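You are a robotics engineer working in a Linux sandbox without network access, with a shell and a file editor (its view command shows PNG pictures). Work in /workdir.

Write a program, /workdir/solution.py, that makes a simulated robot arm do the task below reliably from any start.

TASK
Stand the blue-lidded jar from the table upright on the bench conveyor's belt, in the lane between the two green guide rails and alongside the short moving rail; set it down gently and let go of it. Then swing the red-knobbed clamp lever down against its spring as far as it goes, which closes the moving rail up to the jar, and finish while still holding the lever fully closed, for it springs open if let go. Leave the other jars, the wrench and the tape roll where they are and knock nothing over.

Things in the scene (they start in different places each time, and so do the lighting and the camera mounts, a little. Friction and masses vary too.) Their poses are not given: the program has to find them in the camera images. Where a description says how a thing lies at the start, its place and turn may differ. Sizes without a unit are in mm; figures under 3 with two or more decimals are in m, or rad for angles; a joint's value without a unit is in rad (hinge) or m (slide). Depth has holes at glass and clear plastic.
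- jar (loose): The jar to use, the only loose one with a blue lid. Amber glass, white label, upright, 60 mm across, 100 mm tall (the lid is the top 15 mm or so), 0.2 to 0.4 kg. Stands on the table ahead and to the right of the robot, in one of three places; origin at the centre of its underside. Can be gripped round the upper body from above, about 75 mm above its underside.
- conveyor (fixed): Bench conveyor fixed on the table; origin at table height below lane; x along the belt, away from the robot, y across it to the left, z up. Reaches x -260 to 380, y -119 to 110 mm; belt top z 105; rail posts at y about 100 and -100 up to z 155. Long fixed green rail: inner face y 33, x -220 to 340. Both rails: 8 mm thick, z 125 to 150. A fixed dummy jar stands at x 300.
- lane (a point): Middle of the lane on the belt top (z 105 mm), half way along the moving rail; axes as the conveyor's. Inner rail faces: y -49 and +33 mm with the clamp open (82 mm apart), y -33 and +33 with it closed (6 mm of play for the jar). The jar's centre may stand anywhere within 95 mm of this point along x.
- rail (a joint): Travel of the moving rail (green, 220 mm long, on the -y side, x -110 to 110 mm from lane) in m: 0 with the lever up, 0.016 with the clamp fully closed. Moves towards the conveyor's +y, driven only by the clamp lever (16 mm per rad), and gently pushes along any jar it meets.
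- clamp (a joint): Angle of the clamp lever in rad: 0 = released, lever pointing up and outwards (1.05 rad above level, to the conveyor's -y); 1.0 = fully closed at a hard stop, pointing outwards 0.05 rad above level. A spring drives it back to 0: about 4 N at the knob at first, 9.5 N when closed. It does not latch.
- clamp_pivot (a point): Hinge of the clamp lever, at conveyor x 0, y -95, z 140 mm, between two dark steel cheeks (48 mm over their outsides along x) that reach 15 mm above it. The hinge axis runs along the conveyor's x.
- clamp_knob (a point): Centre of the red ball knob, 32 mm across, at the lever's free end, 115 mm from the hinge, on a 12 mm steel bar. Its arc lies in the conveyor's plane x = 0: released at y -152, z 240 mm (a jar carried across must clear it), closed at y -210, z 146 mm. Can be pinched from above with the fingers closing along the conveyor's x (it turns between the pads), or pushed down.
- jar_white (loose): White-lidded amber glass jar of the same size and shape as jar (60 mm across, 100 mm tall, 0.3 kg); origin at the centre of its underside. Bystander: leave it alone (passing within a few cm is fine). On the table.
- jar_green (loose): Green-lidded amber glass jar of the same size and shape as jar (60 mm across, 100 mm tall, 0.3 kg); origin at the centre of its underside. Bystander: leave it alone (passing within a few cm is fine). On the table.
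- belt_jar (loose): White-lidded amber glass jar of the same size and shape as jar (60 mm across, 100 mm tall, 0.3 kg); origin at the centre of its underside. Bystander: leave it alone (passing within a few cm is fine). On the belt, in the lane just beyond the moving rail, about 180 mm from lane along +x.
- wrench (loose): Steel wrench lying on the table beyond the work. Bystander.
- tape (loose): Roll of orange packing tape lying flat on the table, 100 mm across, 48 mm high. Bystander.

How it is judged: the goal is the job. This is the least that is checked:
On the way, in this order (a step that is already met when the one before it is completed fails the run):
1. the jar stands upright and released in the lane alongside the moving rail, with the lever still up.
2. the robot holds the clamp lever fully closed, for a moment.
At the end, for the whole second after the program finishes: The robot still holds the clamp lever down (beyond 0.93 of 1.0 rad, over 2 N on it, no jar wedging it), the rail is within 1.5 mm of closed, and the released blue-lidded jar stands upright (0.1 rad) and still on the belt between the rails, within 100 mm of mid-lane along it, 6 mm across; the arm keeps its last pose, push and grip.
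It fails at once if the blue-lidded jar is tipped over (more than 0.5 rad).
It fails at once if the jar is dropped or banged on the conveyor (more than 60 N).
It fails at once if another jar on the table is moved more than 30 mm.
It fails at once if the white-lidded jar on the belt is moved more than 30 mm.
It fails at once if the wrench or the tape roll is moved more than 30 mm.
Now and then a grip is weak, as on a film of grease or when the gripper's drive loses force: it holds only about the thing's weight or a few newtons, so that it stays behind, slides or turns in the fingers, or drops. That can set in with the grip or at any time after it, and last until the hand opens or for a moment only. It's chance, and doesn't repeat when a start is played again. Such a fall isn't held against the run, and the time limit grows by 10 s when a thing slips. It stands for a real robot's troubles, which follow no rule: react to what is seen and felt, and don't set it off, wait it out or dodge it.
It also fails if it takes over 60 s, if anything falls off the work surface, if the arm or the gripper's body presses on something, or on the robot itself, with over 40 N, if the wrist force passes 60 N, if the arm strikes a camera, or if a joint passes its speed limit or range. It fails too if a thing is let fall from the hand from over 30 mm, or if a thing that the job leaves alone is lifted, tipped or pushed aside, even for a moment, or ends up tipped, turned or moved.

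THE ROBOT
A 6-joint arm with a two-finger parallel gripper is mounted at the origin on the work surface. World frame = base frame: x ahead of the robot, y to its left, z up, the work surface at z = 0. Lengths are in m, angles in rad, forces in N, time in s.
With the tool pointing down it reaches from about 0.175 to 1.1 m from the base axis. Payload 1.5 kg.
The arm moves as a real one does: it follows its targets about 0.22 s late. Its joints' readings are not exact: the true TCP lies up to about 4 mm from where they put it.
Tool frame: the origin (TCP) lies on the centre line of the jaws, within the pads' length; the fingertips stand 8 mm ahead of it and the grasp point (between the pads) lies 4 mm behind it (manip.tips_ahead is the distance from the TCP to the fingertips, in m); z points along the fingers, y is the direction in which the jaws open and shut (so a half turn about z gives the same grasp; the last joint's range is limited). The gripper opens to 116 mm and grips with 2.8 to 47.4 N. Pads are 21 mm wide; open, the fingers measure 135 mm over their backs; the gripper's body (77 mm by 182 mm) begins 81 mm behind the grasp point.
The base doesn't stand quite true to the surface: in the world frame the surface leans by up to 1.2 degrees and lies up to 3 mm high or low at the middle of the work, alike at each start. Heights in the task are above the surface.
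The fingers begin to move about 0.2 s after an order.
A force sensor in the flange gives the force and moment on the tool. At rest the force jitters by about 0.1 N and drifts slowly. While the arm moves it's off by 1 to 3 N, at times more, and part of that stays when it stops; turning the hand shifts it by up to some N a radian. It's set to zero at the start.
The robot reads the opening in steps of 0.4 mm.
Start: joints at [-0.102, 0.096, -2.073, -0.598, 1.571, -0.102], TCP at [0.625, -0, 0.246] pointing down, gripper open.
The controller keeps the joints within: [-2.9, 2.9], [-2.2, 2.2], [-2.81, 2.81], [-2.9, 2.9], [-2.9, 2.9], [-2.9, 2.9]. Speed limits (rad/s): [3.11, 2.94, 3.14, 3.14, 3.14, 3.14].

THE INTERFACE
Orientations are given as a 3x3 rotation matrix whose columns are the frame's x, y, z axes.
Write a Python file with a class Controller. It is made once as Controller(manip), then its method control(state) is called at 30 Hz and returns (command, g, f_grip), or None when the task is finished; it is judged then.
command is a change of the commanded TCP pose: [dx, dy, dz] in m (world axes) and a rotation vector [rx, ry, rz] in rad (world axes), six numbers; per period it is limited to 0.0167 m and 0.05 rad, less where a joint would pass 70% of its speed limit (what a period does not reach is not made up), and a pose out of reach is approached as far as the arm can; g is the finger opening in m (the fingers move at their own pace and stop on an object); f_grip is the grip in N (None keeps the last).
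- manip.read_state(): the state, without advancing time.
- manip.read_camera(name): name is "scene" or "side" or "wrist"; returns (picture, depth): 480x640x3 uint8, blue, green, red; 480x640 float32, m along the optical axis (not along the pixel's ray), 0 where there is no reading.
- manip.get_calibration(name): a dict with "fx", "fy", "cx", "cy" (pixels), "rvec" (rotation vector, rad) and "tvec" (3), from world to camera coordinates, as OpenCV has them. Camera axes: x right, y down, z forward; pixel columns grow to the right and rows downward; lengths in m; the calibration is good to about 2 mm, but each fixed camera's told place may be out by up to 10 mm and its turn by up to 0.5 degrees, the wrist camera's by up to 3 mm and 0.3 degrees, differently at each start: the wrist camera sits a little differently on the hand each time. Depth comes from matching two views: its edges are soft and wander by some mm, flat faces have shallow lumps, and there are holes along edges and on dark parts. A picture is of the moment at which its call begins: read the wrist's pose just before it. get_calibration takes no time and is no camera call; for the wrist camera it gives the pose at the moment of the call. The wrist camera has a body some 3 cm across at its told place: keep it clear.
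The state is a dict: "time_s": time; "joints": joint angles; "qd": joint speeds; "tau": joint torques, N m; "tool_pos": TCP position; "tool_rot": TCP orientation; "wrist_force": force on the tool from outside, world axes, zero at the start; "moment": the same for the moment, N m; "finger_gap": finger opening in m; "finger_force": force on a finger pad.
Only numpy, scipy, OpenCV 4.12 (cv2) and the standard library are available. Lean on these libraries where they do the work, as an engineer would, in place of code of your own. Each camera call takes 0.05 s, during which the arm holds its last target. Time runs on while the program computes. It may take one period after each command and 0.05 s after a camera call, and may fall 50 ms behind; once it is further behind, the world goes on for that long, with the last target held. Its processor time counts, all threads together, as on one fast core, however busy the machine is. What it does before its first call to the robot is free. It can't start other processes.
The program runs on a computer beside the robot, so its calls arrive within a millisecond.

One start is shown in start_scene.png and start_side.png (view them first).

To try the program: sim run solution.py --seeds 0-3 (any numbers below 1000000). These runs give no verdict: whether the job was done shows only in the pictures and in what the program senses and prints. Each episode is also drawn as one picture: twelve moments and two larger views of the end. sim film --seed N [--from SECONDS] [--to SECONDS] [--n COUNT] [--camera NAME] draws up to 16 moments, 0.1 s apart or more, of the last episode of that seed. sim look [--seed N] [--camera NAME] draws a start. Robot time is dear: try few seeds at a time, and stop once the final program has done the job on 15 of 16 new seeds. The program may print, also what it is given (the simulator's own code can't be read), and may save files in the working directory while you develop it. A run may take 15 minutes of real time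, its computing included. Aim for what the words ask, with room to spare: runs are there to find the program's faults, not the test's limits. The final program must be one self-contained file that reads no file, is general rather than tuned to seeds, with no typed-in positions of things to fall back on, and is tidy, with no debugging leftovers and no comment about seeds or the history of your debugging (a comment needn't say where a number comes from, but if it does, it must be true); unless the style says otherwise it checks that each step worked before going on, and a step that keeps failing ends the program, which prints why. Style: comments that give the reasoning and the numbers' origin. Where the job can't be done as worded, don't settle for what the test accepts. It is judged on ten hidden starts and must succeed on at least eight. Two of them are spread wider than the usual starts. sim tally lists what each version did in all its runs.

View /workdir/start_scene.png

View /workdir/start_side.png

```bash
cd /workdir; ls -la; sim --help; sim run --help; sim look --help; nproc; python3 -c "import numpy,scipy,cv2;print(numpy.__version__,scipy.__version__,cv2.__version__)"; python3 -c "import matplotlib"
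```

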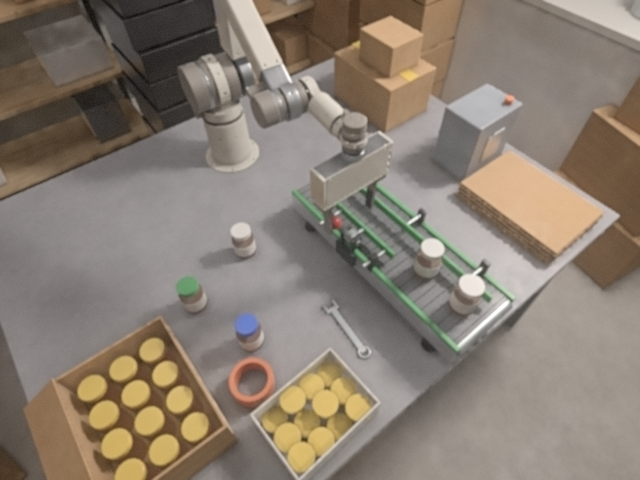

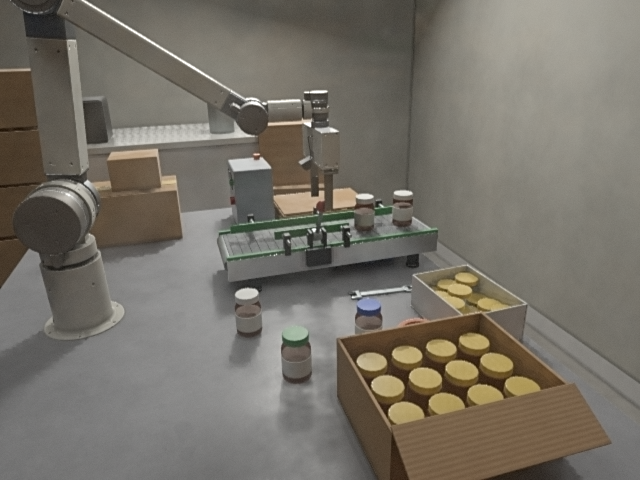

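```text
total 792
drwxr-xr-x  3 agent agent   4096 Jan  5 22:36 .
drwxr-xr-x 23 root  root    4096 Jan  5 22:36 ..
drwxr-xr-x  2 agent agent   4096 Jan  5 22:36 pics
-rw-r--r--  1 agent agent 403132 Jan  1  1970 start_scene.png
-rw-r--r--  1 agent agent 390610 Jan  1  1970 start_side.png
usage: sim [-h] {run,look,film,tally} ...

positional arguments:
  {run,look,film,tally}

options:
  -h, --help            show this help message and exit
usage: sim run [-h] [--seeds SEEDS] [--film] program

positional arguments:
  program

options:
  -h, --help     show this help message and exit
  --seeds SEEDS
  --film
usage: sim look [-h] [--seed SEED] [--camera CAMERA]

options:
  -h, --help       show this help message and exit
  --seed SEED
  --camera CAMERA
4
2.3.5 1.16.1 4.12.0
Traceback (most recent call last):
  File "<string>", line 1, in <module>
    import matplotlib
ModuleNotFoundError: No module named 'matplotlib'
```

```bash
cd /workdir; mkdir -p d; cat > probe.py <<'E'
import numpy as np, pickle, cv2, time,os
class Controller:
    def __init__(s,m):
        s.m=m; s.k=0
    def control(s,st):
        out={'st':st}
        for n in ('scene','side','wrist'):
            c=s.m.get_calibration(n); im,d=s.m.read_camera(n); out[n]=(im,d,c)
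            R=cv2.Rodrigues(np.array(c['rvec']))[0]; p=-R.T@np.array(c['tvec'])
            print(n,c,p)
            if n=='wrist': print(st['tool_rot'].T@(p-st['tool_pos']), st['tool_rot'].T@R.T)
        print(st, s.m.tips_ahead, [a for a in dir(s.m) if a[0]!='_'])
        pickle.dump(out,open('d/p%d.pkl'%len(os.listdir('d')),'wb'))
        return None
E
sim run probe.py --seeds 0-0; ls d pics; sim look --seed 0 --camera wrist
```

```text
seed 0: ran (1.45 s)
  peaks (forces smoothed over 0.04 s; joint_speed as a share of its limit): {'wrist_N': 0.01, 'joint_speed': 0.0}
  printed:
    scene {'fx': 427.1463603374209, 'fy': 427.1463603374209, 'cx': 327.30584924250275, 'cy': 234.10093258274713, 'rvec': array([ 2.32705875,  1.10822238, -0.36453102]), 'tvec': array([-0.34039127, -0.29543889,  1.48291737])} [ 1.06984165 -0.40443287  1.04597666]
    side {'fx': 481.93764817969696, 'fy': 481.93764817969696, 'cx': 314.47349179391705, 'cy': 231.32158861583648, 'rvec': array([ 1.93748649, -0.24130123,  0.16975633]), 'tvec': array([-0.5906852 ,  0.18271246,  1.22263392])} [ 0.30456044 -1.18143155  0.62336906]
    wrist {'fx': 445.7123314441013, 'fy': 445.7123314441013, 'cx': 317.96773949432395, 'cy': 245.6946565846165, 'rvec': array([-2.07041312,  2.07121788,  0.29221031]), 'tvec': array([-0.02229336,  0.56517605,  0.59557917])} [ 0.70806384 -0.02234054  0.41567055]
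    [ 0.08325815  0.02232079 -0.17011386] [[-3.27878248e-04 -9.61276740e-01 -2.75584690e-01]
     [ 9.99999768e-01 -4.79791830e-04  4.83824246e-04]
     [-5.97312276e-04 -2.75584467e-01  9.61276674e-01]]
    {'time_s': 0.0, 'joints': array([-0.10251438,  0.09601228, -2.07382249, -0.59747372,  1.57079191,
           -0.1025153 ]), 'qd': array([ 3.30621277e-04, -4.21224409e-04, -7.43571574e-04, -8.74628276e-04,
           -2.76303599e-04,  1.85111743e-05]), 'tau': array([ 3.52281547e-01, -2.85644674e+01,  1.63805654e+01, -2.38241068e+00,
            9.47675471e-03,  8.10485580e-03]), 'tool_pos': array([6.24540915e-01, 6.65940507e-06, 2.45690004e-01]), 'tool_rot': array([[ 9.99998788e-01,  7.97551327e-07, -1.55696035e-03],
           [ 1.04002682e-06, -9.99999988e-01,  1.55735657e-04],
           [-1.55696020e-03, -1.55737088e-04, -9.99998776e-01]]), 'wrist_force': array([0., 0., 0.]), 'moment': array([-4.49821155e-05, -6.32912736e-04,  3.82855496e-04]), 'finger_force': 0.0, 'finger_gap': 0.11608500000000001} 0.008 ['IKError', 'get_calibration', 'read_camera', 'read_state', 'tips_ahead']
1 run
d:
p0.pkl

pics:
picture: /workdir/pics/look_1.png
```

View /workdir/pics/look_1.png

```bash
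cd /workdir; for s in 1 2 3 4 5 6; do sim look --seed $s --camera scene; done; python3 -c "
import cv2,numpy as np
a=[cv2.imread('pics/look_%d.png'%i) for i in range(2,8)]
print(a[0].shape)
cv2.imwrite('d/m.png',np.vstack([np.hstack(a[:3]),np.hstack(a[3:])]))
import pickle
o=pickle.load(open('d/p0.pkl','rb'))
r=[]
for n in ('scene','side','wrist'):
  im,d,c=o[n]; lo,hi=np.percentile(d[d>0],[2,80 if n!='wrist' else 99])
  v=cv2.applyColorMap(np.clip((d-lo)/(hi-lo)*255,0,255).astype('uint8'),cv2.COLORMAP_TURBO); v[d==0]=0
  r.append(np.vstack([im,v]))
cv2.imwrite('d/m2.png',np.hstack(r))
"
```

View /workdir/d/m.png

View /workdir/d/m2.png

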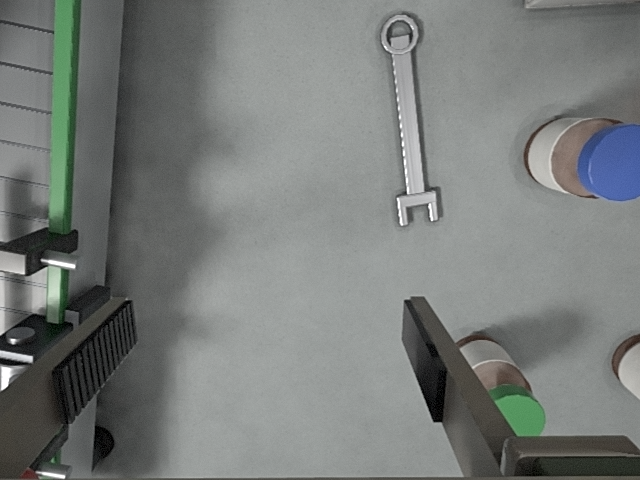

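```text
picture: /workdir/pics/look_2.png
picture: /workdir/pics/look_3.png
picture: /workdir/pics/look_4.png
picture: /workdir/pics/look_5.png
picture: /workdir/pics/look_6.png
picture: /workdir/pics/look_7.png
(480, 640, 3)
```

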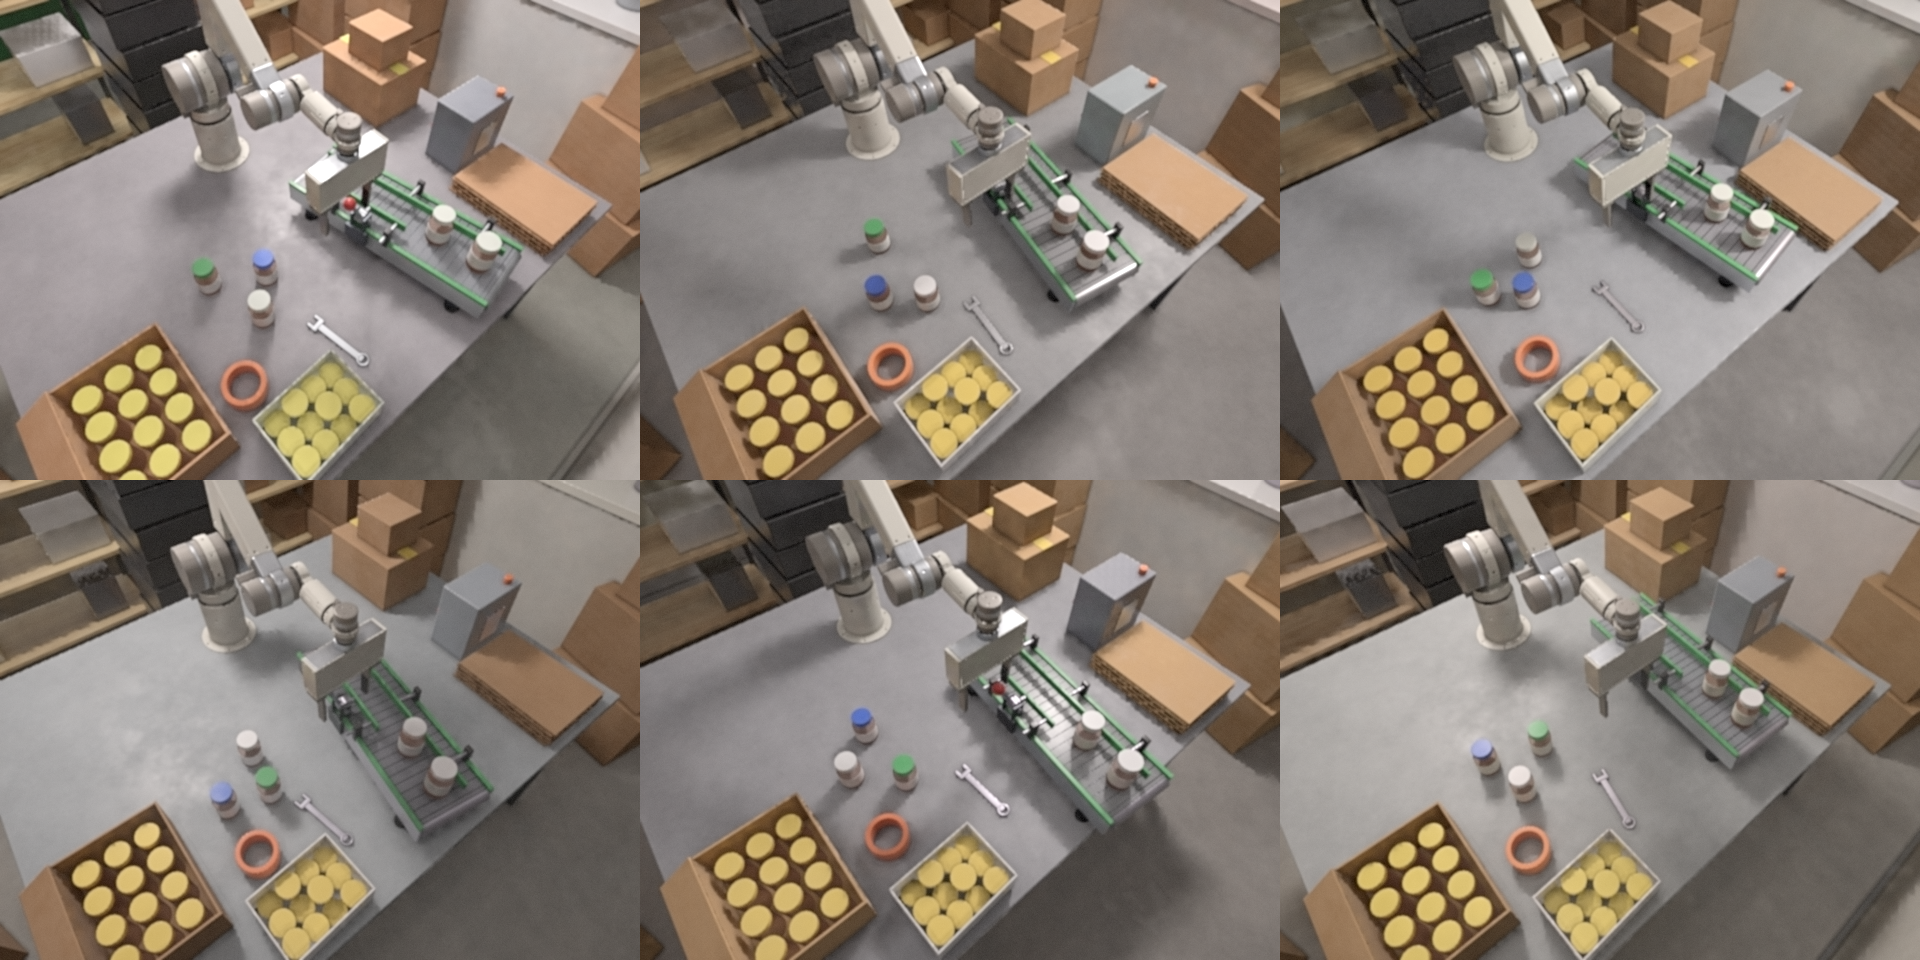

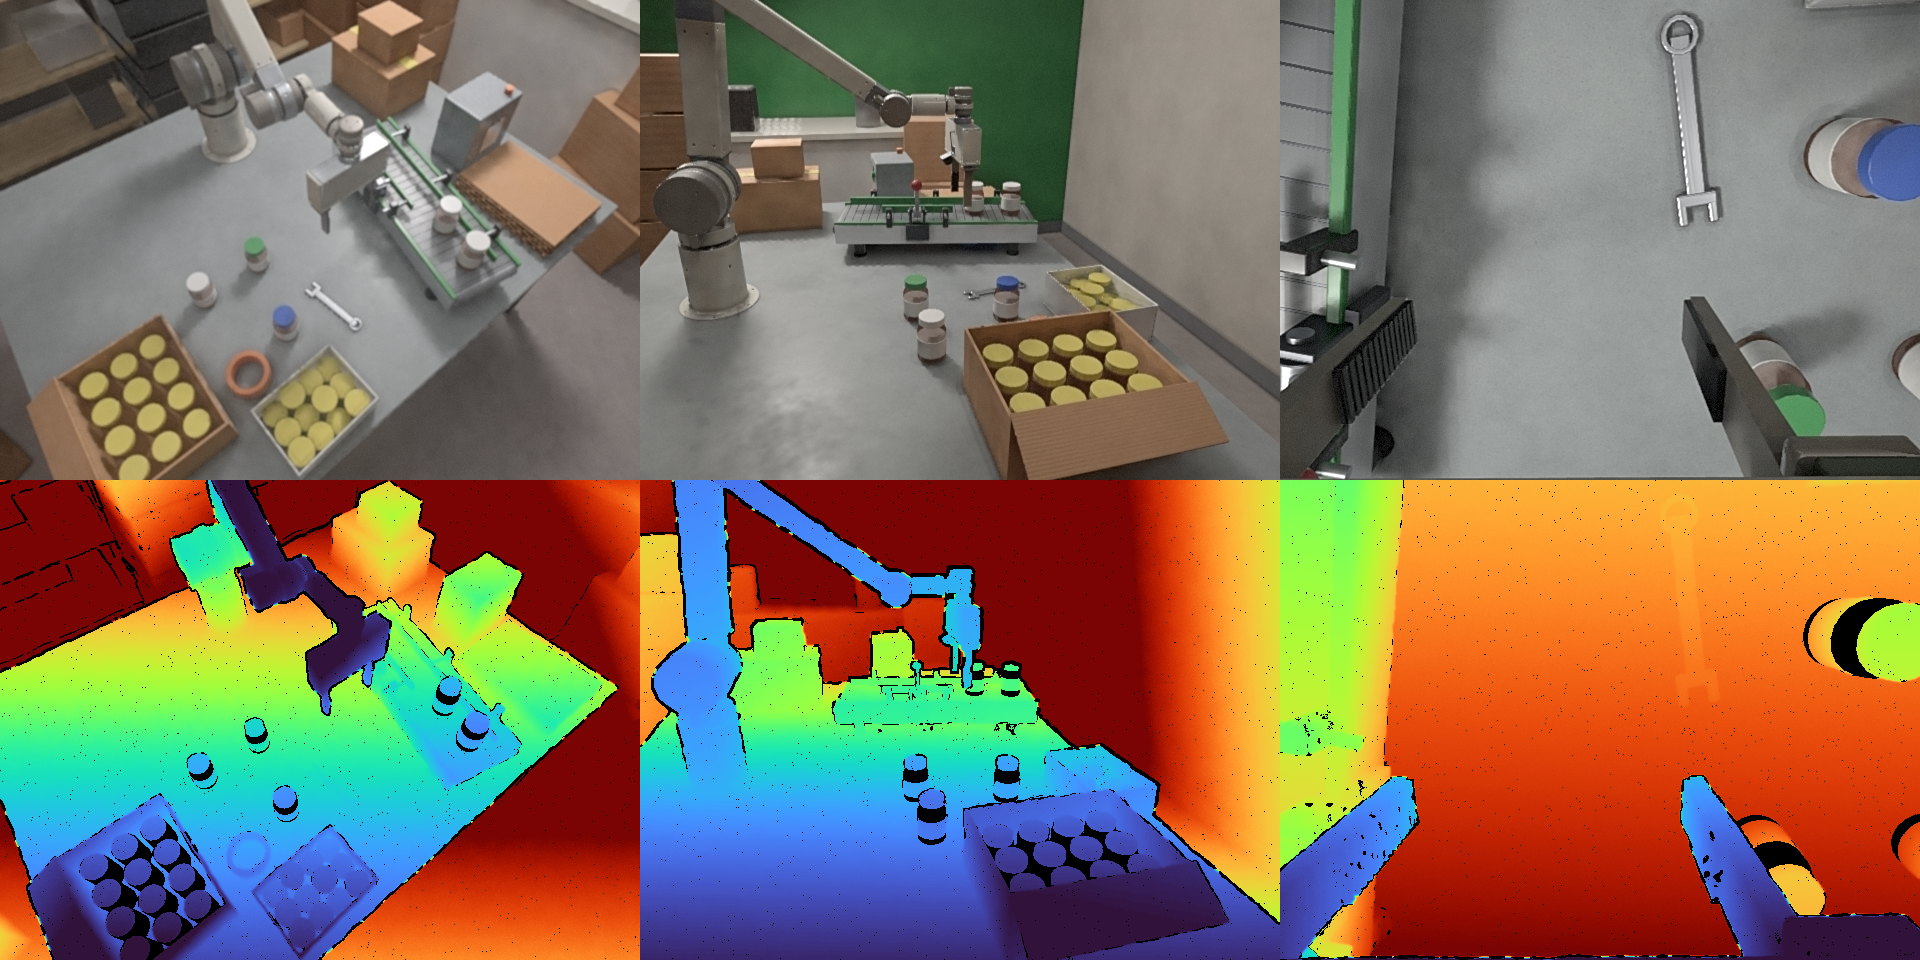

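```bash
cd /workdir; cat > u.py <<'E'
import numpy as np,cv2,pickle
def cloud(im,d,c):
    v,u=np.mgrid[:480,:640]; R=cv2.Rodrigues(np.array(c['rvec']))[0]
    P=np.dstack([(u-c['cx'])/c['fx']*d,(v-c['cy'])/c['fy']*d,d]); return (P-c['tvec'])@R
def top(im,d,c,x0=0.2,x1=1.1,y0=-.6,y1=.5,res=.0015,r=1):
    P=cloud(im,d,c); m=(d>0)&(P[...,2]<.27)&(P[...,2]>-.03); p=P[m]; col=im[m]; o=np.argsort(p[:,2]); p=p[o]; col=col[o]
    H,W=int((y1-y0)/res),int((x1-x0)/res); T=np.zeros((H,W,3),'uint8')
    for a,b in zip(p,col): cv2.circle(T,(int((a[0]-x0)/res),int((y1-a[1])/res)),r,b.tolist(),-1)
    return T
E
python3 -c "
from u import *
o=pickle.load(open('d/p0.pkl','rb'))
cv2.imwrite('d/m.png',np.hstack([top(*o['scene']),top(*o['side'])]))
np.set_printoptions(precision=3,suppress=True)
for n in ('scene','side','wrist'):
  im,d,c=o[n]; P=cloud(im,d,c); h=cv2.cvtColor(im,cv2.COLOR_BGR2HSV); H,S,V=cv2.split(h)
  for nm,m in dict(red=((H<8)|(H>170))&(S>110)&(V>50),blue=(H>100)&(H<130)&(S>70)&(V>50),green=(H>50)&(H<90)&(S>70)&(V>40)).items():
    k,l,s,_=cv2.connectedComponentsWithStats(m.astype('uint8'))
    for i in range(1,k):
      q=(l==i)&(d>0)
      if q.sum()>12: print(n,nm,s[i,4],q.sum(),np.median(P[q],0),np.median(h[q],0))
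"
```

View /workdir/d/m.png

```text
scene red 22 22 [ 0.683 -0.351  0.043] [  7.  120.5 111.5]
scene blue 339 325 [ 0.675 -0.236  0.113] [114. 107. 164.]
scene green 22 22 [0.783 0.266 0.149] [62.  74.5 76.5]
scene green 167 167 [ 0.465 -0.181  0.114] [ 65.  82. 153.]
scene green 15 15 [0.882 0.247 0.148] [63. 78. 72.]
side red 68 51 [0.528 0.12  0.239] [  2. 154.  84.]
side blue 260 252 [ 0.673 -0.246  0.099] [113.  119.5 132. ]
side green 1778 1705 [-0.593  2.111  0.69 ] [ 57. 108.  53.]
side green 33053 32481 [1.423 2.11  0.51 ] [ 63. 112.  79.]
side green 7107 6644 [0.019 2.107 0.388] [ 62. 104.  99.]
side green 387 370 [0.455 0.334 0.133] [ 63. 104.  67.]
side green 221 213 [0.631 0.299 0.13 ] [ 62. 109.  67.]
side green 70 70 [0.809 0.265 0.129] [61.  98.  67.5]
side green 76 76 [0.493 0.23  0.139] [62. 85. 66.]
side green 88 88 [0.598 0.215 0.136] [62.  93.  60.5]
side green 170 167 [ 0.465 -0.196  0.101] [ 61.  78. 118.]
wrist red 62 59 [0.54  0.12  0.237] [  1. 128.  79.]
wrist blue 3993 3972 [ 0.678 -0.225  0.106] [112. 137. 159.]
wrist green 4906 4898 [0.716 0.142 0.114] [ 64.  95. 149.]
wrist green 341 341 [0.584 0.165 0.112] [ 64. 105.  70.]
wrist green 1824 1757 [ 0.482 -0.186  0.106] [ 65. 108. 147.]
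wrist green 35 35 [0.438 0.194 0.111] [65. 82. 66.]
```

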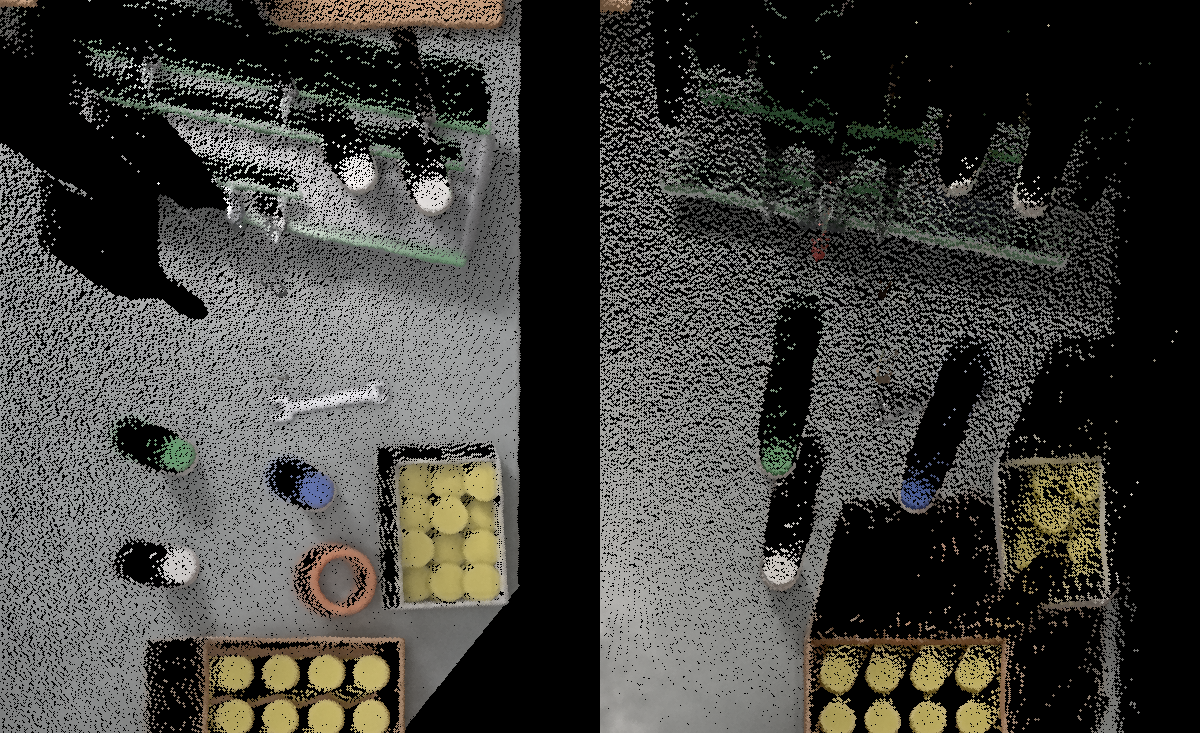

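```bash
cd /workdir; cat > probe.py <<'E'
import numpy as np, pickle, cv2, time,os
from scipy.spatial.transform import Rotation as Rot
np.set_printoptions(precision=4,suppress=True)
def cloud(im,d,c):
    v,u=np.mgrid[:480,:640]; R=cv2.Rodrigues(np.array(c['rvec']))[0]
    P=np.dstack([(u-c['cx'])/c['fx']*d,(v-c['cy'])/c['fy']*d,d]); return (P-c['tvec'])@R
def down(y): return Rot.from_euler('z',y).as_matrix()@np.diag([1.,-1,-1])
class Controller:
    def __init__(s,m):
        s.m=m; s.gen=s.run(); s.g=.116; s.out={}
    def control(s,st):
        s.st=st
        return next(s.gen,None)
    def look(s,n,tag):
        st=s.m.read_state();c=s.m.get_calibration(n); im,d=s.m.read_camera(n); s.out[tag]=(im,d,c); s.out[tag+'_st']=st
        return cv2.split(cv2.cvtColor(im,cv2.COLOR_BGR2HSV)),cloud(im,d,c),d>0
    def wait(s,n):
        for i in range(n): yield np.zeros(6),s.g,30
    def move(s,p,R,T):
        dp=np.array(p)-s.p; dr=Rot.from_matrix(R@s.R.T).as_rotvec(); n=int(T*30); t=np.linspace(0,1,n+1); u=np.diff(t*t*(3-2*t))
        for k in u: yield np.r_[dp*k,dr*k],s.g,30
        s.p=np.array(p); s.R=R
        for i in range(4):
            yield from s.wait(5); print('  ',i,(s.st['tool_pos']-s.p)*1e3,Rot.from_matrix(R@s.st['tool_rot'].T).as_rotvec(),s.st['wrist_force'])
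        print(s.st['time_s'],s.st['joints'])
    def run(s):
        s.p=s.st['tool_pos'];s.R=s.st['tool_rot']
        yield from s.move(s.p+[0,0,.14],s.R,.7)
        (H,S,V),P,ok=s.look('scene','scene'); b=np.median(P[ok&(H>100)&(H<130)&(S>70)&(abs(P[...,2]-.1)<.03)],0)
        (H,S,V),P,ok=s.look('side','side')
        k=np.median(P[ok&((H<6)|(H>170))&(S>110)&(abs(P[...,2]-.24)<.03)&(P[...,1]<.25)],0)
        g=P[ok&(H>50)&(H<90)&(S>60)&(abs(P[...,2]-.13)<.04)&(np.linalg.norm(P-k,axis=2)<.5)]
        A=np.radians(np.arange(-40,40,.5)); a=A[np.argmax([(np.histogram(g[:,1]*np.cos(a)-g[:,0]*np.sin(a),np.arange(-1,1,.01))[0]**2).sum() for a in A])]
        print(b,k,a); ey=np.array([-np.sin(a),np.cos(a),0])
        p=k+ey*.11;p[2]=.36
        yield from s.move(p,down(a-np.pi/2),2.2); s.look('wrist','conv'); s.look('side','side2')
        p=k+ey*.012;p[2]=.29; s.g=.008
        yield from s.move(p,s.R,1); s.look('wrist','knob'); s.g=.116
        yield from s.move([b[0],b[1],.26],s.R,1.5); s.look('wrist','jar')
        yield from s.move([b[0],b[1],.16],s.R,.7); s.look('wrist','jar2')
        pickle.dump(s.out,open('d/q%d.pkl'%len([f for f in os.listdir('d') if f[0]=='q']),'wb'))
E
sim run probe.py --seeds 1-3; python3 -c "
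from u import *
r=[]
for i in range(3):
  o=pickle.load(open('d/q%d.pkl'%i,'rb')); r.append(np.hstack([o[k][0] for k in ('conv','knob','jar' if i else 'jar2')]))
cv2.imwrite('d/m.png',np.vstack(r))"
```

View /workdir/d/m.png

```text
seed 1: ran (11.08 s)
  peaks (forces smoothed over 0.04 s; joint_speed as a share of its limit): {'wrist_N': 1.16, 'joint_speed': 0.34}
  printed:
       0 [ 1.2895 -0.1298 -9.2172] [ 0.0006  0.0055 -0.    ] [-0.0108  0.1966  0.3626]
       1 [ 0.2315 -0.0247 -3.3584] [0.0001 0.0007 0.    ] [-0.0572 -0.0908  0.2078]
       2 [ 0.1047 -0.0049 -1.5405] [-0.0001 -0.0005 -0.    ] [-0.0241  0.2881 -0.2732]
       3 [ 0.3183 -0.037  -0.1244] [ 0.0001  0.0006 -0.    ] [-0.1434  0.0412  0.2874]
    1.3667 [-0.1025 -0.0425 -1.9016 -0.2873  1.5708 -0.1025]
    [ 0.5141 -0.1734  0.1014] [0.6041 0.0194 0.2347] 0.1832595714594046
       0 [ 2.7564 -2.0649  4.9559] [ 0.0004  0.0023 -0.015 ] [-4.1804  0.3286 -0.1428]
       1 [ 1.0839 -0.816   2.1315] [ 0.0011  0.0001 -0.0038] [-4.2206  0.5141  0.079 ]
       2 [ 0.6482 -0.3214  1.2963] [ 0.0014  0.     -0.0009] [-4.4289  0.383  -0.1559]
       3 [ 0.5342 -0.1351  1.0547] [ 0.0015  0.0001 -0.0002] [-4.0741  0.4983  0.0466]
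    4.3333 [ 0.1082 -0.0834 -1.9924 -0.3382  1.5693  1.4956]
       0 [-0.3444  3.6962  3.2272] [ 0.0015 -0.0012  0.0013] [-4.6671  0.7567 -0.1558]
       1 [0.4003 1.2397 1.899 ] [ 0.0016  0.0005 -0.0001] [-4.7005  0.6966  0.1815]
       2 [0.5158 0.6403 1.4337] [ 0.0016  0.0008 -0.0006] [-4.2856  0.4614  0.1081]
       3 [0.4905 0.293  1.0649] [ 0.0016  0.0005 -0.0005] [-4.6231  0.7503  0.6556]
    6.1 [-0.0533 -0.0058 -2.0739 -0.4979  1.5692  1.3338]
       0 [2.2281 3.8728 1.2884] [ 0.0016 -0.0002  0.0014] [-4.4131  0.3721  0.8048]
       1 [1.1267 1.3222 0.9882] [ 0.0017  0.0001 -0.0003] [-3.9854  0.167   0.2739]
       2 [0.7888 0.6412 0.8878] [ 0.0018  0.0001 -0.0009] [-3.923   0.6397  0.4366]
       3 [0.6086 0.2729 0.8393] [ 0.0017  0.0001 -0.0006] [-4.2716  0.4556  0.1092]
    8.3167 [-0.4418 -0.0996 -2.2333 -0.5638  1.5693  0.9451]
       0 [-0.2127  0.3143  8.0394] [ 0.001  -0.0015 -0.0002] [-3.9628  0.7389  0.036 ]
       1 [ 0.7008 -0.1246  3.6902] [ 0.0022  0.0011 -0.0001] [-4.2792  0.4743 -0.0846]
       2 [ 0.8923 -0.2185  2.4057] [ 0.0025  0.0018 -0.0001] [-4.045   0.1989  0.5083]
       3 [ 0.6597 -0.1084  1.4795] [ 0.0022  0.0009 -0.0001] [-4.1098  0.5411  0.6458]
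    9.7333 [-0.4424  0.0779 -2.3216 -0.8305  1.5693  0.945 ]
seed 2: ran (11.08 s)
  peaks (forces smoothed over 0.04 s; joint_speed as a share of its limit): {'wrist_N': 1.16, 'joint_speed': 0.43}
  printed:
       0 [ 1.2941 -0.1354 -9.2043] [ 0.0006  0.0055 -0.    ] [ 0.1744 -0.6059  0.5124]
       1 [ 0.2318 -0.0276 -3.3611] [0.0001 0.0007 0.    ] [ 0.4615 -0.1127  0.0386]
       2 [ 0.1094 -0.0167 -1.5401] [-0.0001 -0.0005  0.    ] [-0.4644 -0.143  -0.2018]
       3 [ 0.3183 -0.0431 -0.1336] [0.0001 0.0006 0.    ] [-0.2247 -0.2137 -0.1792]
    1.3667 [-0.1025 -0.0425 -1.9016 -0.2873  1.5708 -0.1025]
    [ 0.5461 -0.2892  0.1011] [0.5129 0.055  0.2462] -0.16580627893946132
       0 [ 3.3762 -2.3943  5.5001] [-0.0001  0.0014 -0.019 ] [-2.0046 -0.2734  0.5302]
       1 [ 1.5336 -1.0192  2.641 ] [ 0.0009 -0.0001 -0.0047] [-1.3777 -0.4033  0.297 ]
       2 [ 0.7452 -0.4203  1.3088] [ 0.0013 -0.0008 -0.001 ] [-1.9464 -1.0742  0.0101]
       3 [ 0.591  -0.1621  1.0206] [ 0.0014 -0.0006 -0.0002] [-1.2209 -0.8338  0.559 ]
    4.3333 [ 0.1835 -0.1778 -2.0741 -0.3247  1.5695  1.9199]
       0 [1.0368 3.5787 3.839 ] [ 0.0018 -0.0005  0.0015] [-1.7647 -0.1371 -0.0619]
       1 [0.8864 1.142  2.4445] [ 0.0017  0.0011 -0.    ] [-1.7261 -0.842   0.6053]
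       2 [0.6909 0.5338 1.8796] [ 0.0017  0.0012 -0.0006] [-1.9026 -0.3972  0.4335]
       3 [0.5489 0.2144 1.5844] [ 0.0017  0.001  -0.0005] [-1.6405 -0.1017  0.3792]
    6.1 [ 0.0069 -0.1954 -2.2419 -0.4767  1.5691  1.7431]
       0 [-1.6577  7.9618 -0.2664] [ 0.0001 -0.0031  0.0021] [-1.9232 -0.6807  0.2779]
       1 [-0.1847  2.8273  0.5777] [ 0.0013 -0.0012 -0.0003] [-1.6858 -0.4767  0.0315]
       2 [0.2922 1.3516 0.8131] [ 0.0016 -0.0007 -0.0011] [-1.3919 -0.284   0.165 ]
       3 [0.4354 0.5538 0.8386] [ 0.0017 -0.0005 -0.0007] [-1.7898 -0.2649 -0.05  ]
    8.3167 [-0.5889  0.0623 -2.0747 -0.5667  1.5691  1.147 ]
       0 [ 1.8218 -1.0815  8.4973] [ 0.0016 -0.0007  0.0001] [-1.5399 -0.402  -0.4139]
       1 [ 1.2817 -0.7272  3.7506] [0.0025 0.0006 0.0001] [-1.841  -0.3794  0.4061]
       2 [ 1.0507 -0.5675  2.5482] [0.0029 0.0012 0.0001] [-1.6686 -0.5288  0.5905]
       3 [ 0.6994 -0.3237  1.5687] [0.0023 0.0004 0.0001] [-2.0649 -0.8928  0.2663]
    9.7333 [-0.5898  0.2182 -2.152  -0.8011  1.5691  1.1469]
seed 3: ran (11.08 s)
  peaks (forces smoothed over 0.04 s; joint_speed as a share of its limit): {'wrist_N': 1.16, 'joint_speed': 0.36}
  printed:
       0 [ 1.296  -0.1315 -9.2058] [ 0.0006  0.0055 -0.    ] [ 0.5649  0.2119 -0.2397]
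       1 [ 0.2334 -0.0302 -3.3605] [0.0001 0.0007 0.    ] [ 0.1936 -0.1192 -1.1659]
       2 [ 0.1051 -0.0094 -1.5472] [-0.     -0.0005 -0.    ] [ 0.1807 -0.3202 -0.7284]
       3 [ 0.3244 -0.0419 -0.1216] [0.0001 0.0006 0.    ] [-0.2707 -0.3929 -0.142 ]
    1.3667 [-0.1025 -0.0425 -1.9016 -0.2873  1.5708 -0.1025]
    [ 0.5538 -0.277   0.1017] [0.5581 0.0585 0.2308] 0.17453292519943295
       0 [ 3.043  -2.2366  4.9126] [ 0.0003  0.0019 -0.0154] [ 0.42   -1.3152 -0.1647]
       1 [ 1.2203 -0.8872  2.1274] [ 0.0011 -0.     -0.0039] [ 0.4063 -1.3487 -0.0048]
       2 [ 0.697  -0.3806  1.2227] [ 0.0014 -0.0002 -0.0008] [ 0.1406 -1.4635  0.2206]
       3 [ 0.5711 -0.1567  0.9885] [ 0.0015 -0.     -0.0001] [-0.4141 -1.5301 -0.1651]
    4.3333 [ 0.1867 -0.1583 -2.0582 -0.3288  1.5693  1.5829]
       0 [-0.2931  3.6933  3.2413] [ 0.0016 -0.0012  0.0014] [ 0.1877 -1.6209 -0.3765]
       1 [0.4218 1.2507 1.8918] [ 0.0015  0.0005 -0.0001] [ 0.0111 -0.9274  0.3166]
       2 [0.5223 0.6244 1.4037] [ 0.0015  0.0008 -0.0006] [ 0.5925 -0.8144 -0.2338]
       3 [0.4928 0.2972 1.056 ] [ 0.0015  0.0005 -0.0005] [ 0.1587 -1.2003 -0.1865]
    6.1 [ 0.0126 -0.0983 -2.1612 -0.4925  1.5693  1.4084]
       0 [-1.2301  7.704  -0.6347] [-0.0001 -0.0031  0.0023] [ 0.1539 -1.9159  0.1115]
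       1 [-0.0115  2.6969  0.4712] [ 0.0013 -0.0009 -0.0003] [-0.2827 -1.1586 -0.4663]
       2 [0.3625 1.3132 0.7397] [ 0.0017 -0.0003 -0.0011] [ 0.0711 -1.255  -0.4605]
       3 [0.4649 0.5519 0.8031] [ 0.0018 -0.0001 -0.0007] [-0.2249 -1.5707 -0.5695]
    8.3167 [-0.5655  0.065  -2.072  -0.5671  1.5693  0.8301]
       0 [ 1.8375 -1.0612  8.4961] [ 0.0017 -0.0002  0.0001] [ 0.1503 -1.3509 -0.7902]
       1 [ 1.2984 -0.7067  3.7588] [0.0026 0.0012 0.0001] [-0.116  -1.5771 -0.0944]
       2 [ 1.0566 -0.5501  2.5403] [0.0029 0.0017 0.    ] [ 0.201  -1.6164  0.3815]
       3 [ 0.7006 -0.3235  1.568 ] [0.0024 0.0009 0.0001] [ 0.2546 -1.5348  0.114 ]
    9.7333 [-0.5665  0.2205 -2.1493 -0.801   1.5693  0.8299]
seed 1 drawn, picture: /workdir/pics/film_4_1.png
seed 2 drawn, picture: /workdir/pics/film_4_2.png
seed 3 drawn, picture: /workdir/pics/film_4_3.png
3 run
```

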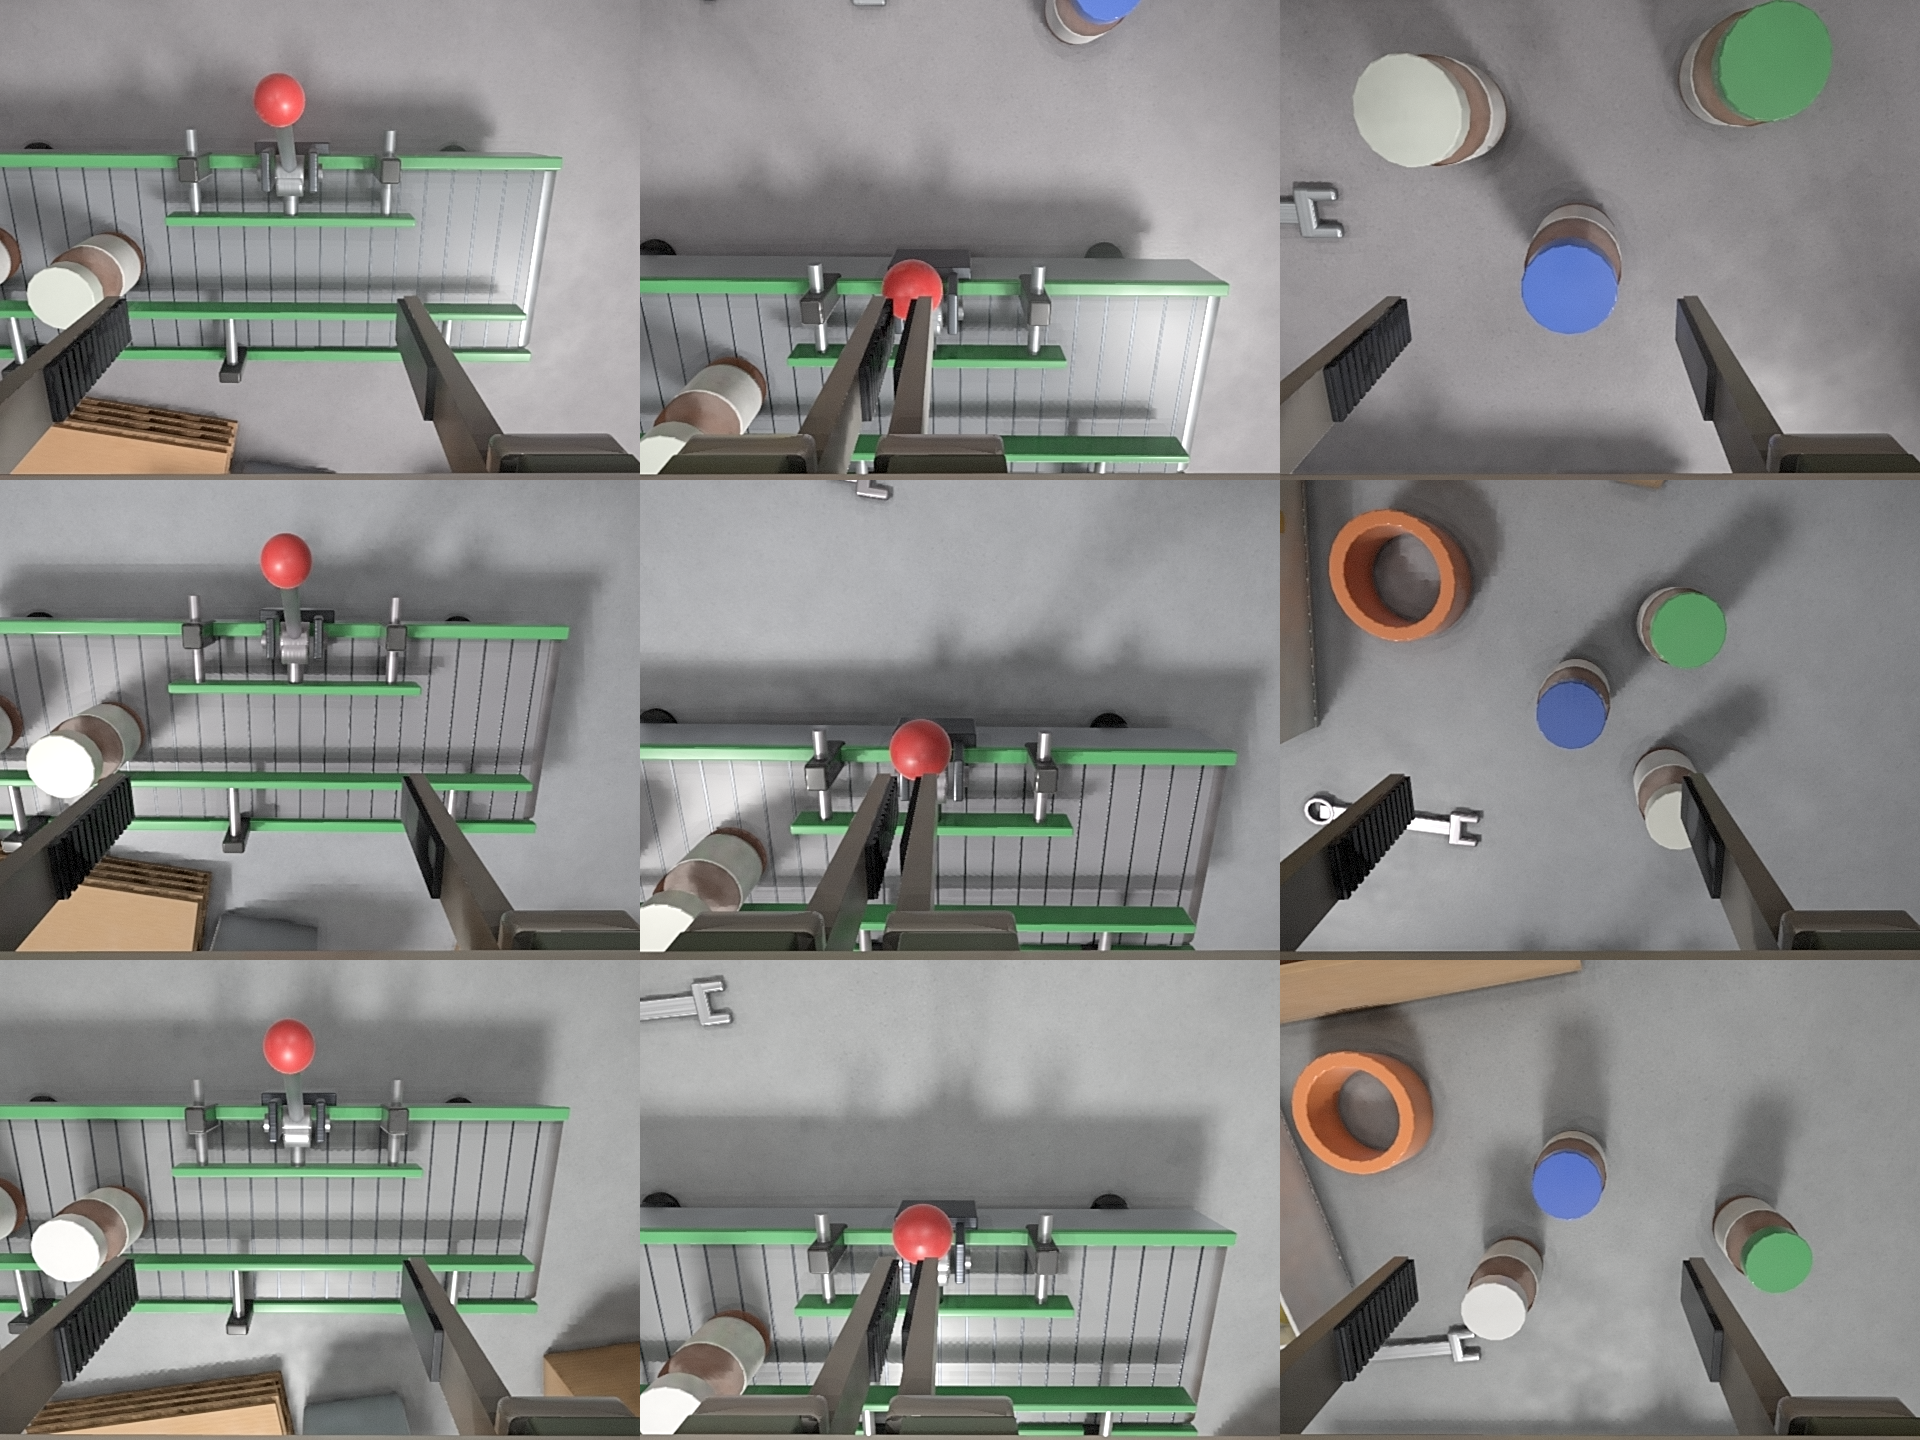

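```bash
cd /workdir; ls d; cat > t.py <<'E'
from u import *
from scipy.optimize import least_squares
np.set_printoptions(precision=1,suppress=True,linewidth=200)
def plane(p,z0,tols=(.02,.008,.004,.003)):
    c=np.array([0,0,z0]);A=np.c_[p[:,:2],np.ones(len(p))]
    for t in tols:
        m=abs(A@c-p[:,2])<t; c=np.linalg.lstsq(A[m],p[m,2],rcond=None)[0]
    return c
for i in range(3):
  o=pickle.load(open('d/q%d.pkl'%i,'rb'));print('---')
  for n in ('scene','side','conv','knob','jar','jar2'):
    im,d,c=o[n];P=cloud(im,d,c);H,S,V=cv2.split(cv2.cvtColor(im,cv2.COLOR_BGR2HSV));ok=d>0
    pl=plane(P[ok][::20],0);print(n,'table',pl*1e3, 'z@(.55,0)',round(1e3*(pl[0]*.55+pl[2]),1))
    h=P[...,2]-P[...,0]*pl[0]-P[...,1]*pl[1]-pl[2]
    if n in('conv','knob'):
      r=P[ok&((H<8)|(H>170))&(S>110)&(abs(h-.24)<.03)]
      f=least_squares(lambda c:np.linalg.norm(r-c,axis=1)-.016,r.mean(0)-[0,0,.01],loss='soft_l1',f_scale=.001);k=f.x
      print('  knob',k*1e3,np.std(f.fun)*1e3,'h',1e3*(k[2]-pl@[k[0],k[1],1]))
      m=ok&(H>50)&(H<90)&(S>60)&(h>.142)&(h<.16);g=P[m]-k
      nz=np.r_[-pl[:2],1];nz/=np.linalg.norm(nz);gz=g@nz; g=g-np.outer(gz,nz)
      A=np.radians(np.arange(-20,20,.1)); a=A[np.argmax([(np.histogram(g[:,1]*np.cos(a)-g[:,0]*np.sin(a),np.arange(-1,1,.002))[0]**2).sum() for a in A])]
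      y=g[:,1]*np.cos(a)-g[:,0]*np.sin(a)-.152;x=g[:,0]*np.cos(a)+g[:,1]*np.sin(a)
      for q in (y<0,y>0): print('  rail',round(a,4),np.percentile(y[q],[2,50,98])*1e3,np.percentile(x[q],[.5,99.5])*1e3,np.median(h[m][q])*1e3,np.median(gz[q])*1e3)
      print('  belt',np.median(h[ok&(abs(h-.105)<.008)&(S<40)])*1e3)
      if n=='knob' :
        st=o[n+'_st'];T=(P-st['tool_pos'])@st['tool_rot'];print('  gap',st['finger_gap'])
        for z in (.008,.004,0,-.005,-.01,-.02,-.03,-.04):
          q=T[ok&(abs(T[...,2]-z)<.002)&(abs(T[...,0])<.03)&(abs(T[...,1])<.04)]
          if len(q):print('   z',z,len(q),np.percentile(q[:,0],[2,50,98])*1e3,np.percentile(q[:,1],[2,98])*1e3)
    if n[:3]=='jar':
      m=(H>100)&(H<130)&(S>70);z=np.median(P[m&ok][:,2]);b=P[m&ok&(abs(P[...,2]-z)<.003)]
      print('  lid',b.mean(0)*1e3,np.median(h[m&ok])*1e3,cv2.minEnclosingCircle((b[:,:2]*1e3).astype('f4')))
E
python3 t.py; python3 -c "
from u import *
o=pickle.load(open('d/q0.pkl','rb'));p=pickle.load(open('d/p0.pkl','rb'))
z=lambda a:cv2.resize(a,(600,600),interpolation=cv2.INTER_CUBIC)
cv2.imwrite('d/m.png',np.hstack([z(p['side'][0][270:370,240:340]),z(o['knob'][0][240:440,170:370]),z(o['side2'][0][60:280,220:440])]))"
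```

View /workdir/d/m.png

```text
m.png
m2.png
p0.pkl
q0.pkl
q1.pkl
q2.pkl
---
scene table [ -4.1 -12.9   1.5] z@(.55,0) -0.8
side table [ -9.  -17.4  -1.2] z@(.55,0) -6.1
conv table [ -0.1 -13.8   3. ] z@(.55,0) 2.9
  knob [603.8  35.2 242.1] 0.8092504257665726 h 239.6180349577525
  rail 0.178 [-57.6 -54.5 -48.9] [-106.3  107.2] 149.35887494389885 -90.25050478727893
  rail 0.178 [32.  34.1 41.3] [-206.7  270.8] 148.89107759604718 -90.7182572766139
  belt 105.04064354547752
knob table [  0.1 -14.7   3.2] z@(.55,0) 3.2
  knob [603.9  35.2 242.6] 1.8085943585102602 h 239.89920180814613
  rail 0.178 [-58.5 -56.2 -48.4] [-107.2  107.9] 149.0031704237576 -90.88618977195318
  rail 0.178 [31.3 33.5 39.9] [-214.    61.5] 148.28447414113398 -91.6048082389652
  belt 105.04498833907438
  gap 0.008165
   z 0.008 95 [-25.8   4.2   9.9] [-24.   10.7]
   z 0.004 178 [-15.    9.7  10.5] [-18.6  10.9]
   z 0 215 [-11.7   9.7  10.5] [-20.   10.8]
   z -0.005 277 [-12.5   9.5  10.4] [-14.8  11.4]
   z -0.01 282 [-10.7   9.6  10.5] [-15.8  11.4]
   z -0.02 379 [-20.6   9.6  10.7] [-14.9  11.8]
   z -0.03 432 [-12.    9.7  10.8] [-15.6  12.1]
   z -0.04 488 [-11.1   9.6  10.7] [-16.1  12.4]
jar table [  0.1 -17.    3.6] z@(.55,0) 3.6
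  lid [ 507.8 -170.   106.4] 99.86059373355563 ((507.6833801269531, -168.8827362060547), 26.101390838623047)
jar2 table [  0.2 -17.    3.7] z@(.55,0) 3.8
  lid [ 507.3 -170.3  106.6] 99.92028286456942 ((507.4308166503906, -168.87936401367188), 26.538671493530273)
---
scene table [ -3.8 -19.7  -0.9] z@(.55,0) -3.0
side table [ -1.8 -21.4  -6.7] z@(.55,0) -7.7
conv table [  0.9 -12.8   1.5] z@(.55,0) 2.0
  knob [555.2  62.5 241.7] 0.5851853555136396 h 240.46144994242803
  rail 0.1623 [-101.1  -54.3  -48.9] [-108.  107.] 149.79172552912846 -90.66222976101513
  rail 0.1623 [32.3 34.7 42.1] [-217.4  270.8] 149.20076355525725 -91.25314288666786
  belt 105.33254442066435
knob table [  1.2 -13.9   1.9] z@(.55,0) 2.6
  knob [555.2  62.5 242.2] 0.8991044029138477 h 240.50031812548042
  rail 0.1623 [-58.1 -55.7 -47.4] [-108.1  107. ] 149.33274128835023 -91.15875393464543
  rail 0.1623 [23.6 33.9 43.8] [-218.5  133.1] 148.72618863387743 -91.76524788891899
  belt 105.29435614243616
  gap 0.008165
   z 0.008 70 [-25.3   8.9  11.3] [-22.6  12.7]
   z 0.004 159 [-14.5  11.   11.8] [-13.   12.8]
   z 0 227 [-16.3  10.9  11.7] [-12.1  13. ]
   z -0.005 255 [-13.2  10.9  12. ] [-16.6  13.5]
   z -0.01 284 [-7.8 11.1 11.9] [-13.4  13.1]
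   z -0.02 347 [-8.6 11.  11.9] [-12.8  13.5]
   z -0.03 431 [-12.7  10.9  11.7] [-15.3  13.8]
   z -0.04 540 [-14.7  10.7  11.9] [-16.2  14.2]
jar table [  1.1 -17.5   2.6] z@(.55,0) 3.2
  lid [ 552.3 -277.1  108.2] 100.25396349059548 ((552.2060546875, -276.07470703125), 26.031173706054688)
jar2 table [  1.  -17.5   3. ] z@(.55,0) 3.6
  lid [ 551.7 -277.4  108.6] 100.23578386744768 ((551.4649658203125, -276.0146484375), 26.491287231445312)
---
scene table [-5.4 -9.2  2.2] z@(.55,0) -0.8
side table [  1.2 -12.7   3.9] z@(.55,0) 4.6
conv table [ -3.5 -14.4   4.2] z@(.55,0) 2.3
  knob [510.4  63.1 241. ] 0.7867966390587697 h 239.4677189368223
  rail -0.1693 [-103.8  -54.6  -49.6] [-107.3  107. ] 149.37553530533447 -90.08233601743184
  rail -0.1693 [32.  34.2 40.6] [-215.8  275.8] 148.8528948085865 -90.6049193864502
  belt 104.95937953223834
knob table [ -3.1 -15.2   4.2] z@(.55,0) 2.5
  knob [511.1  62.9 241.2] 0.9442571902856318 h 239.5075200209141
  rail -0.1693 [-58.1 -56.2 -50.3] [-107.3  107.8] 148.89463865768465 -90.60192325737019
  rail -0.1693 [24.8 33.4 39.9] [-216.6  141.3] 148.37959796446364 -91.11690166507117
  belt 104.94686229418004
  gap 0.008165
   z 0.008 83 [-14.2   7.5   9.2] [-15.8  13. ]
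   z 0.004 194 [-18.3   8.8   9.6] [-16.9  13.1]
   z 0 246 [-12.8   8.6   9.6] [-12.1  13.1]
   z -0.005 275 [-15.    8.5   9.5] [-14.2  13.7]
   z -0.01 282 [-13.1   8.7   9.5] [-12.3  14.1]
   z -0.02 346 [-14.2   8.8   9.8] [-12.   14.2]
   z -0.03 423 [-16.2   8.9   9.9] [-12.8  14.1]
   z -0.04 547 [-12.2   8.7   9.8] [-14.7  14.7]
jar table [ -3.3 -19.    4.3] z@(.55,0) 2.5
  lid [ 546.1 -296.1  108. ] 99.87775334606371 ((546.4185791015625, -295.26824951171875), 26.183507919311523)
jar2 table [ -3.4 -18.8   4.5] z@(.55,0) 2.6
  lid [ 546.  -296.3  108.1] 99.86511644640392 ((546.3790283203125, -294.93902587890625), 26.380022048950195)
```

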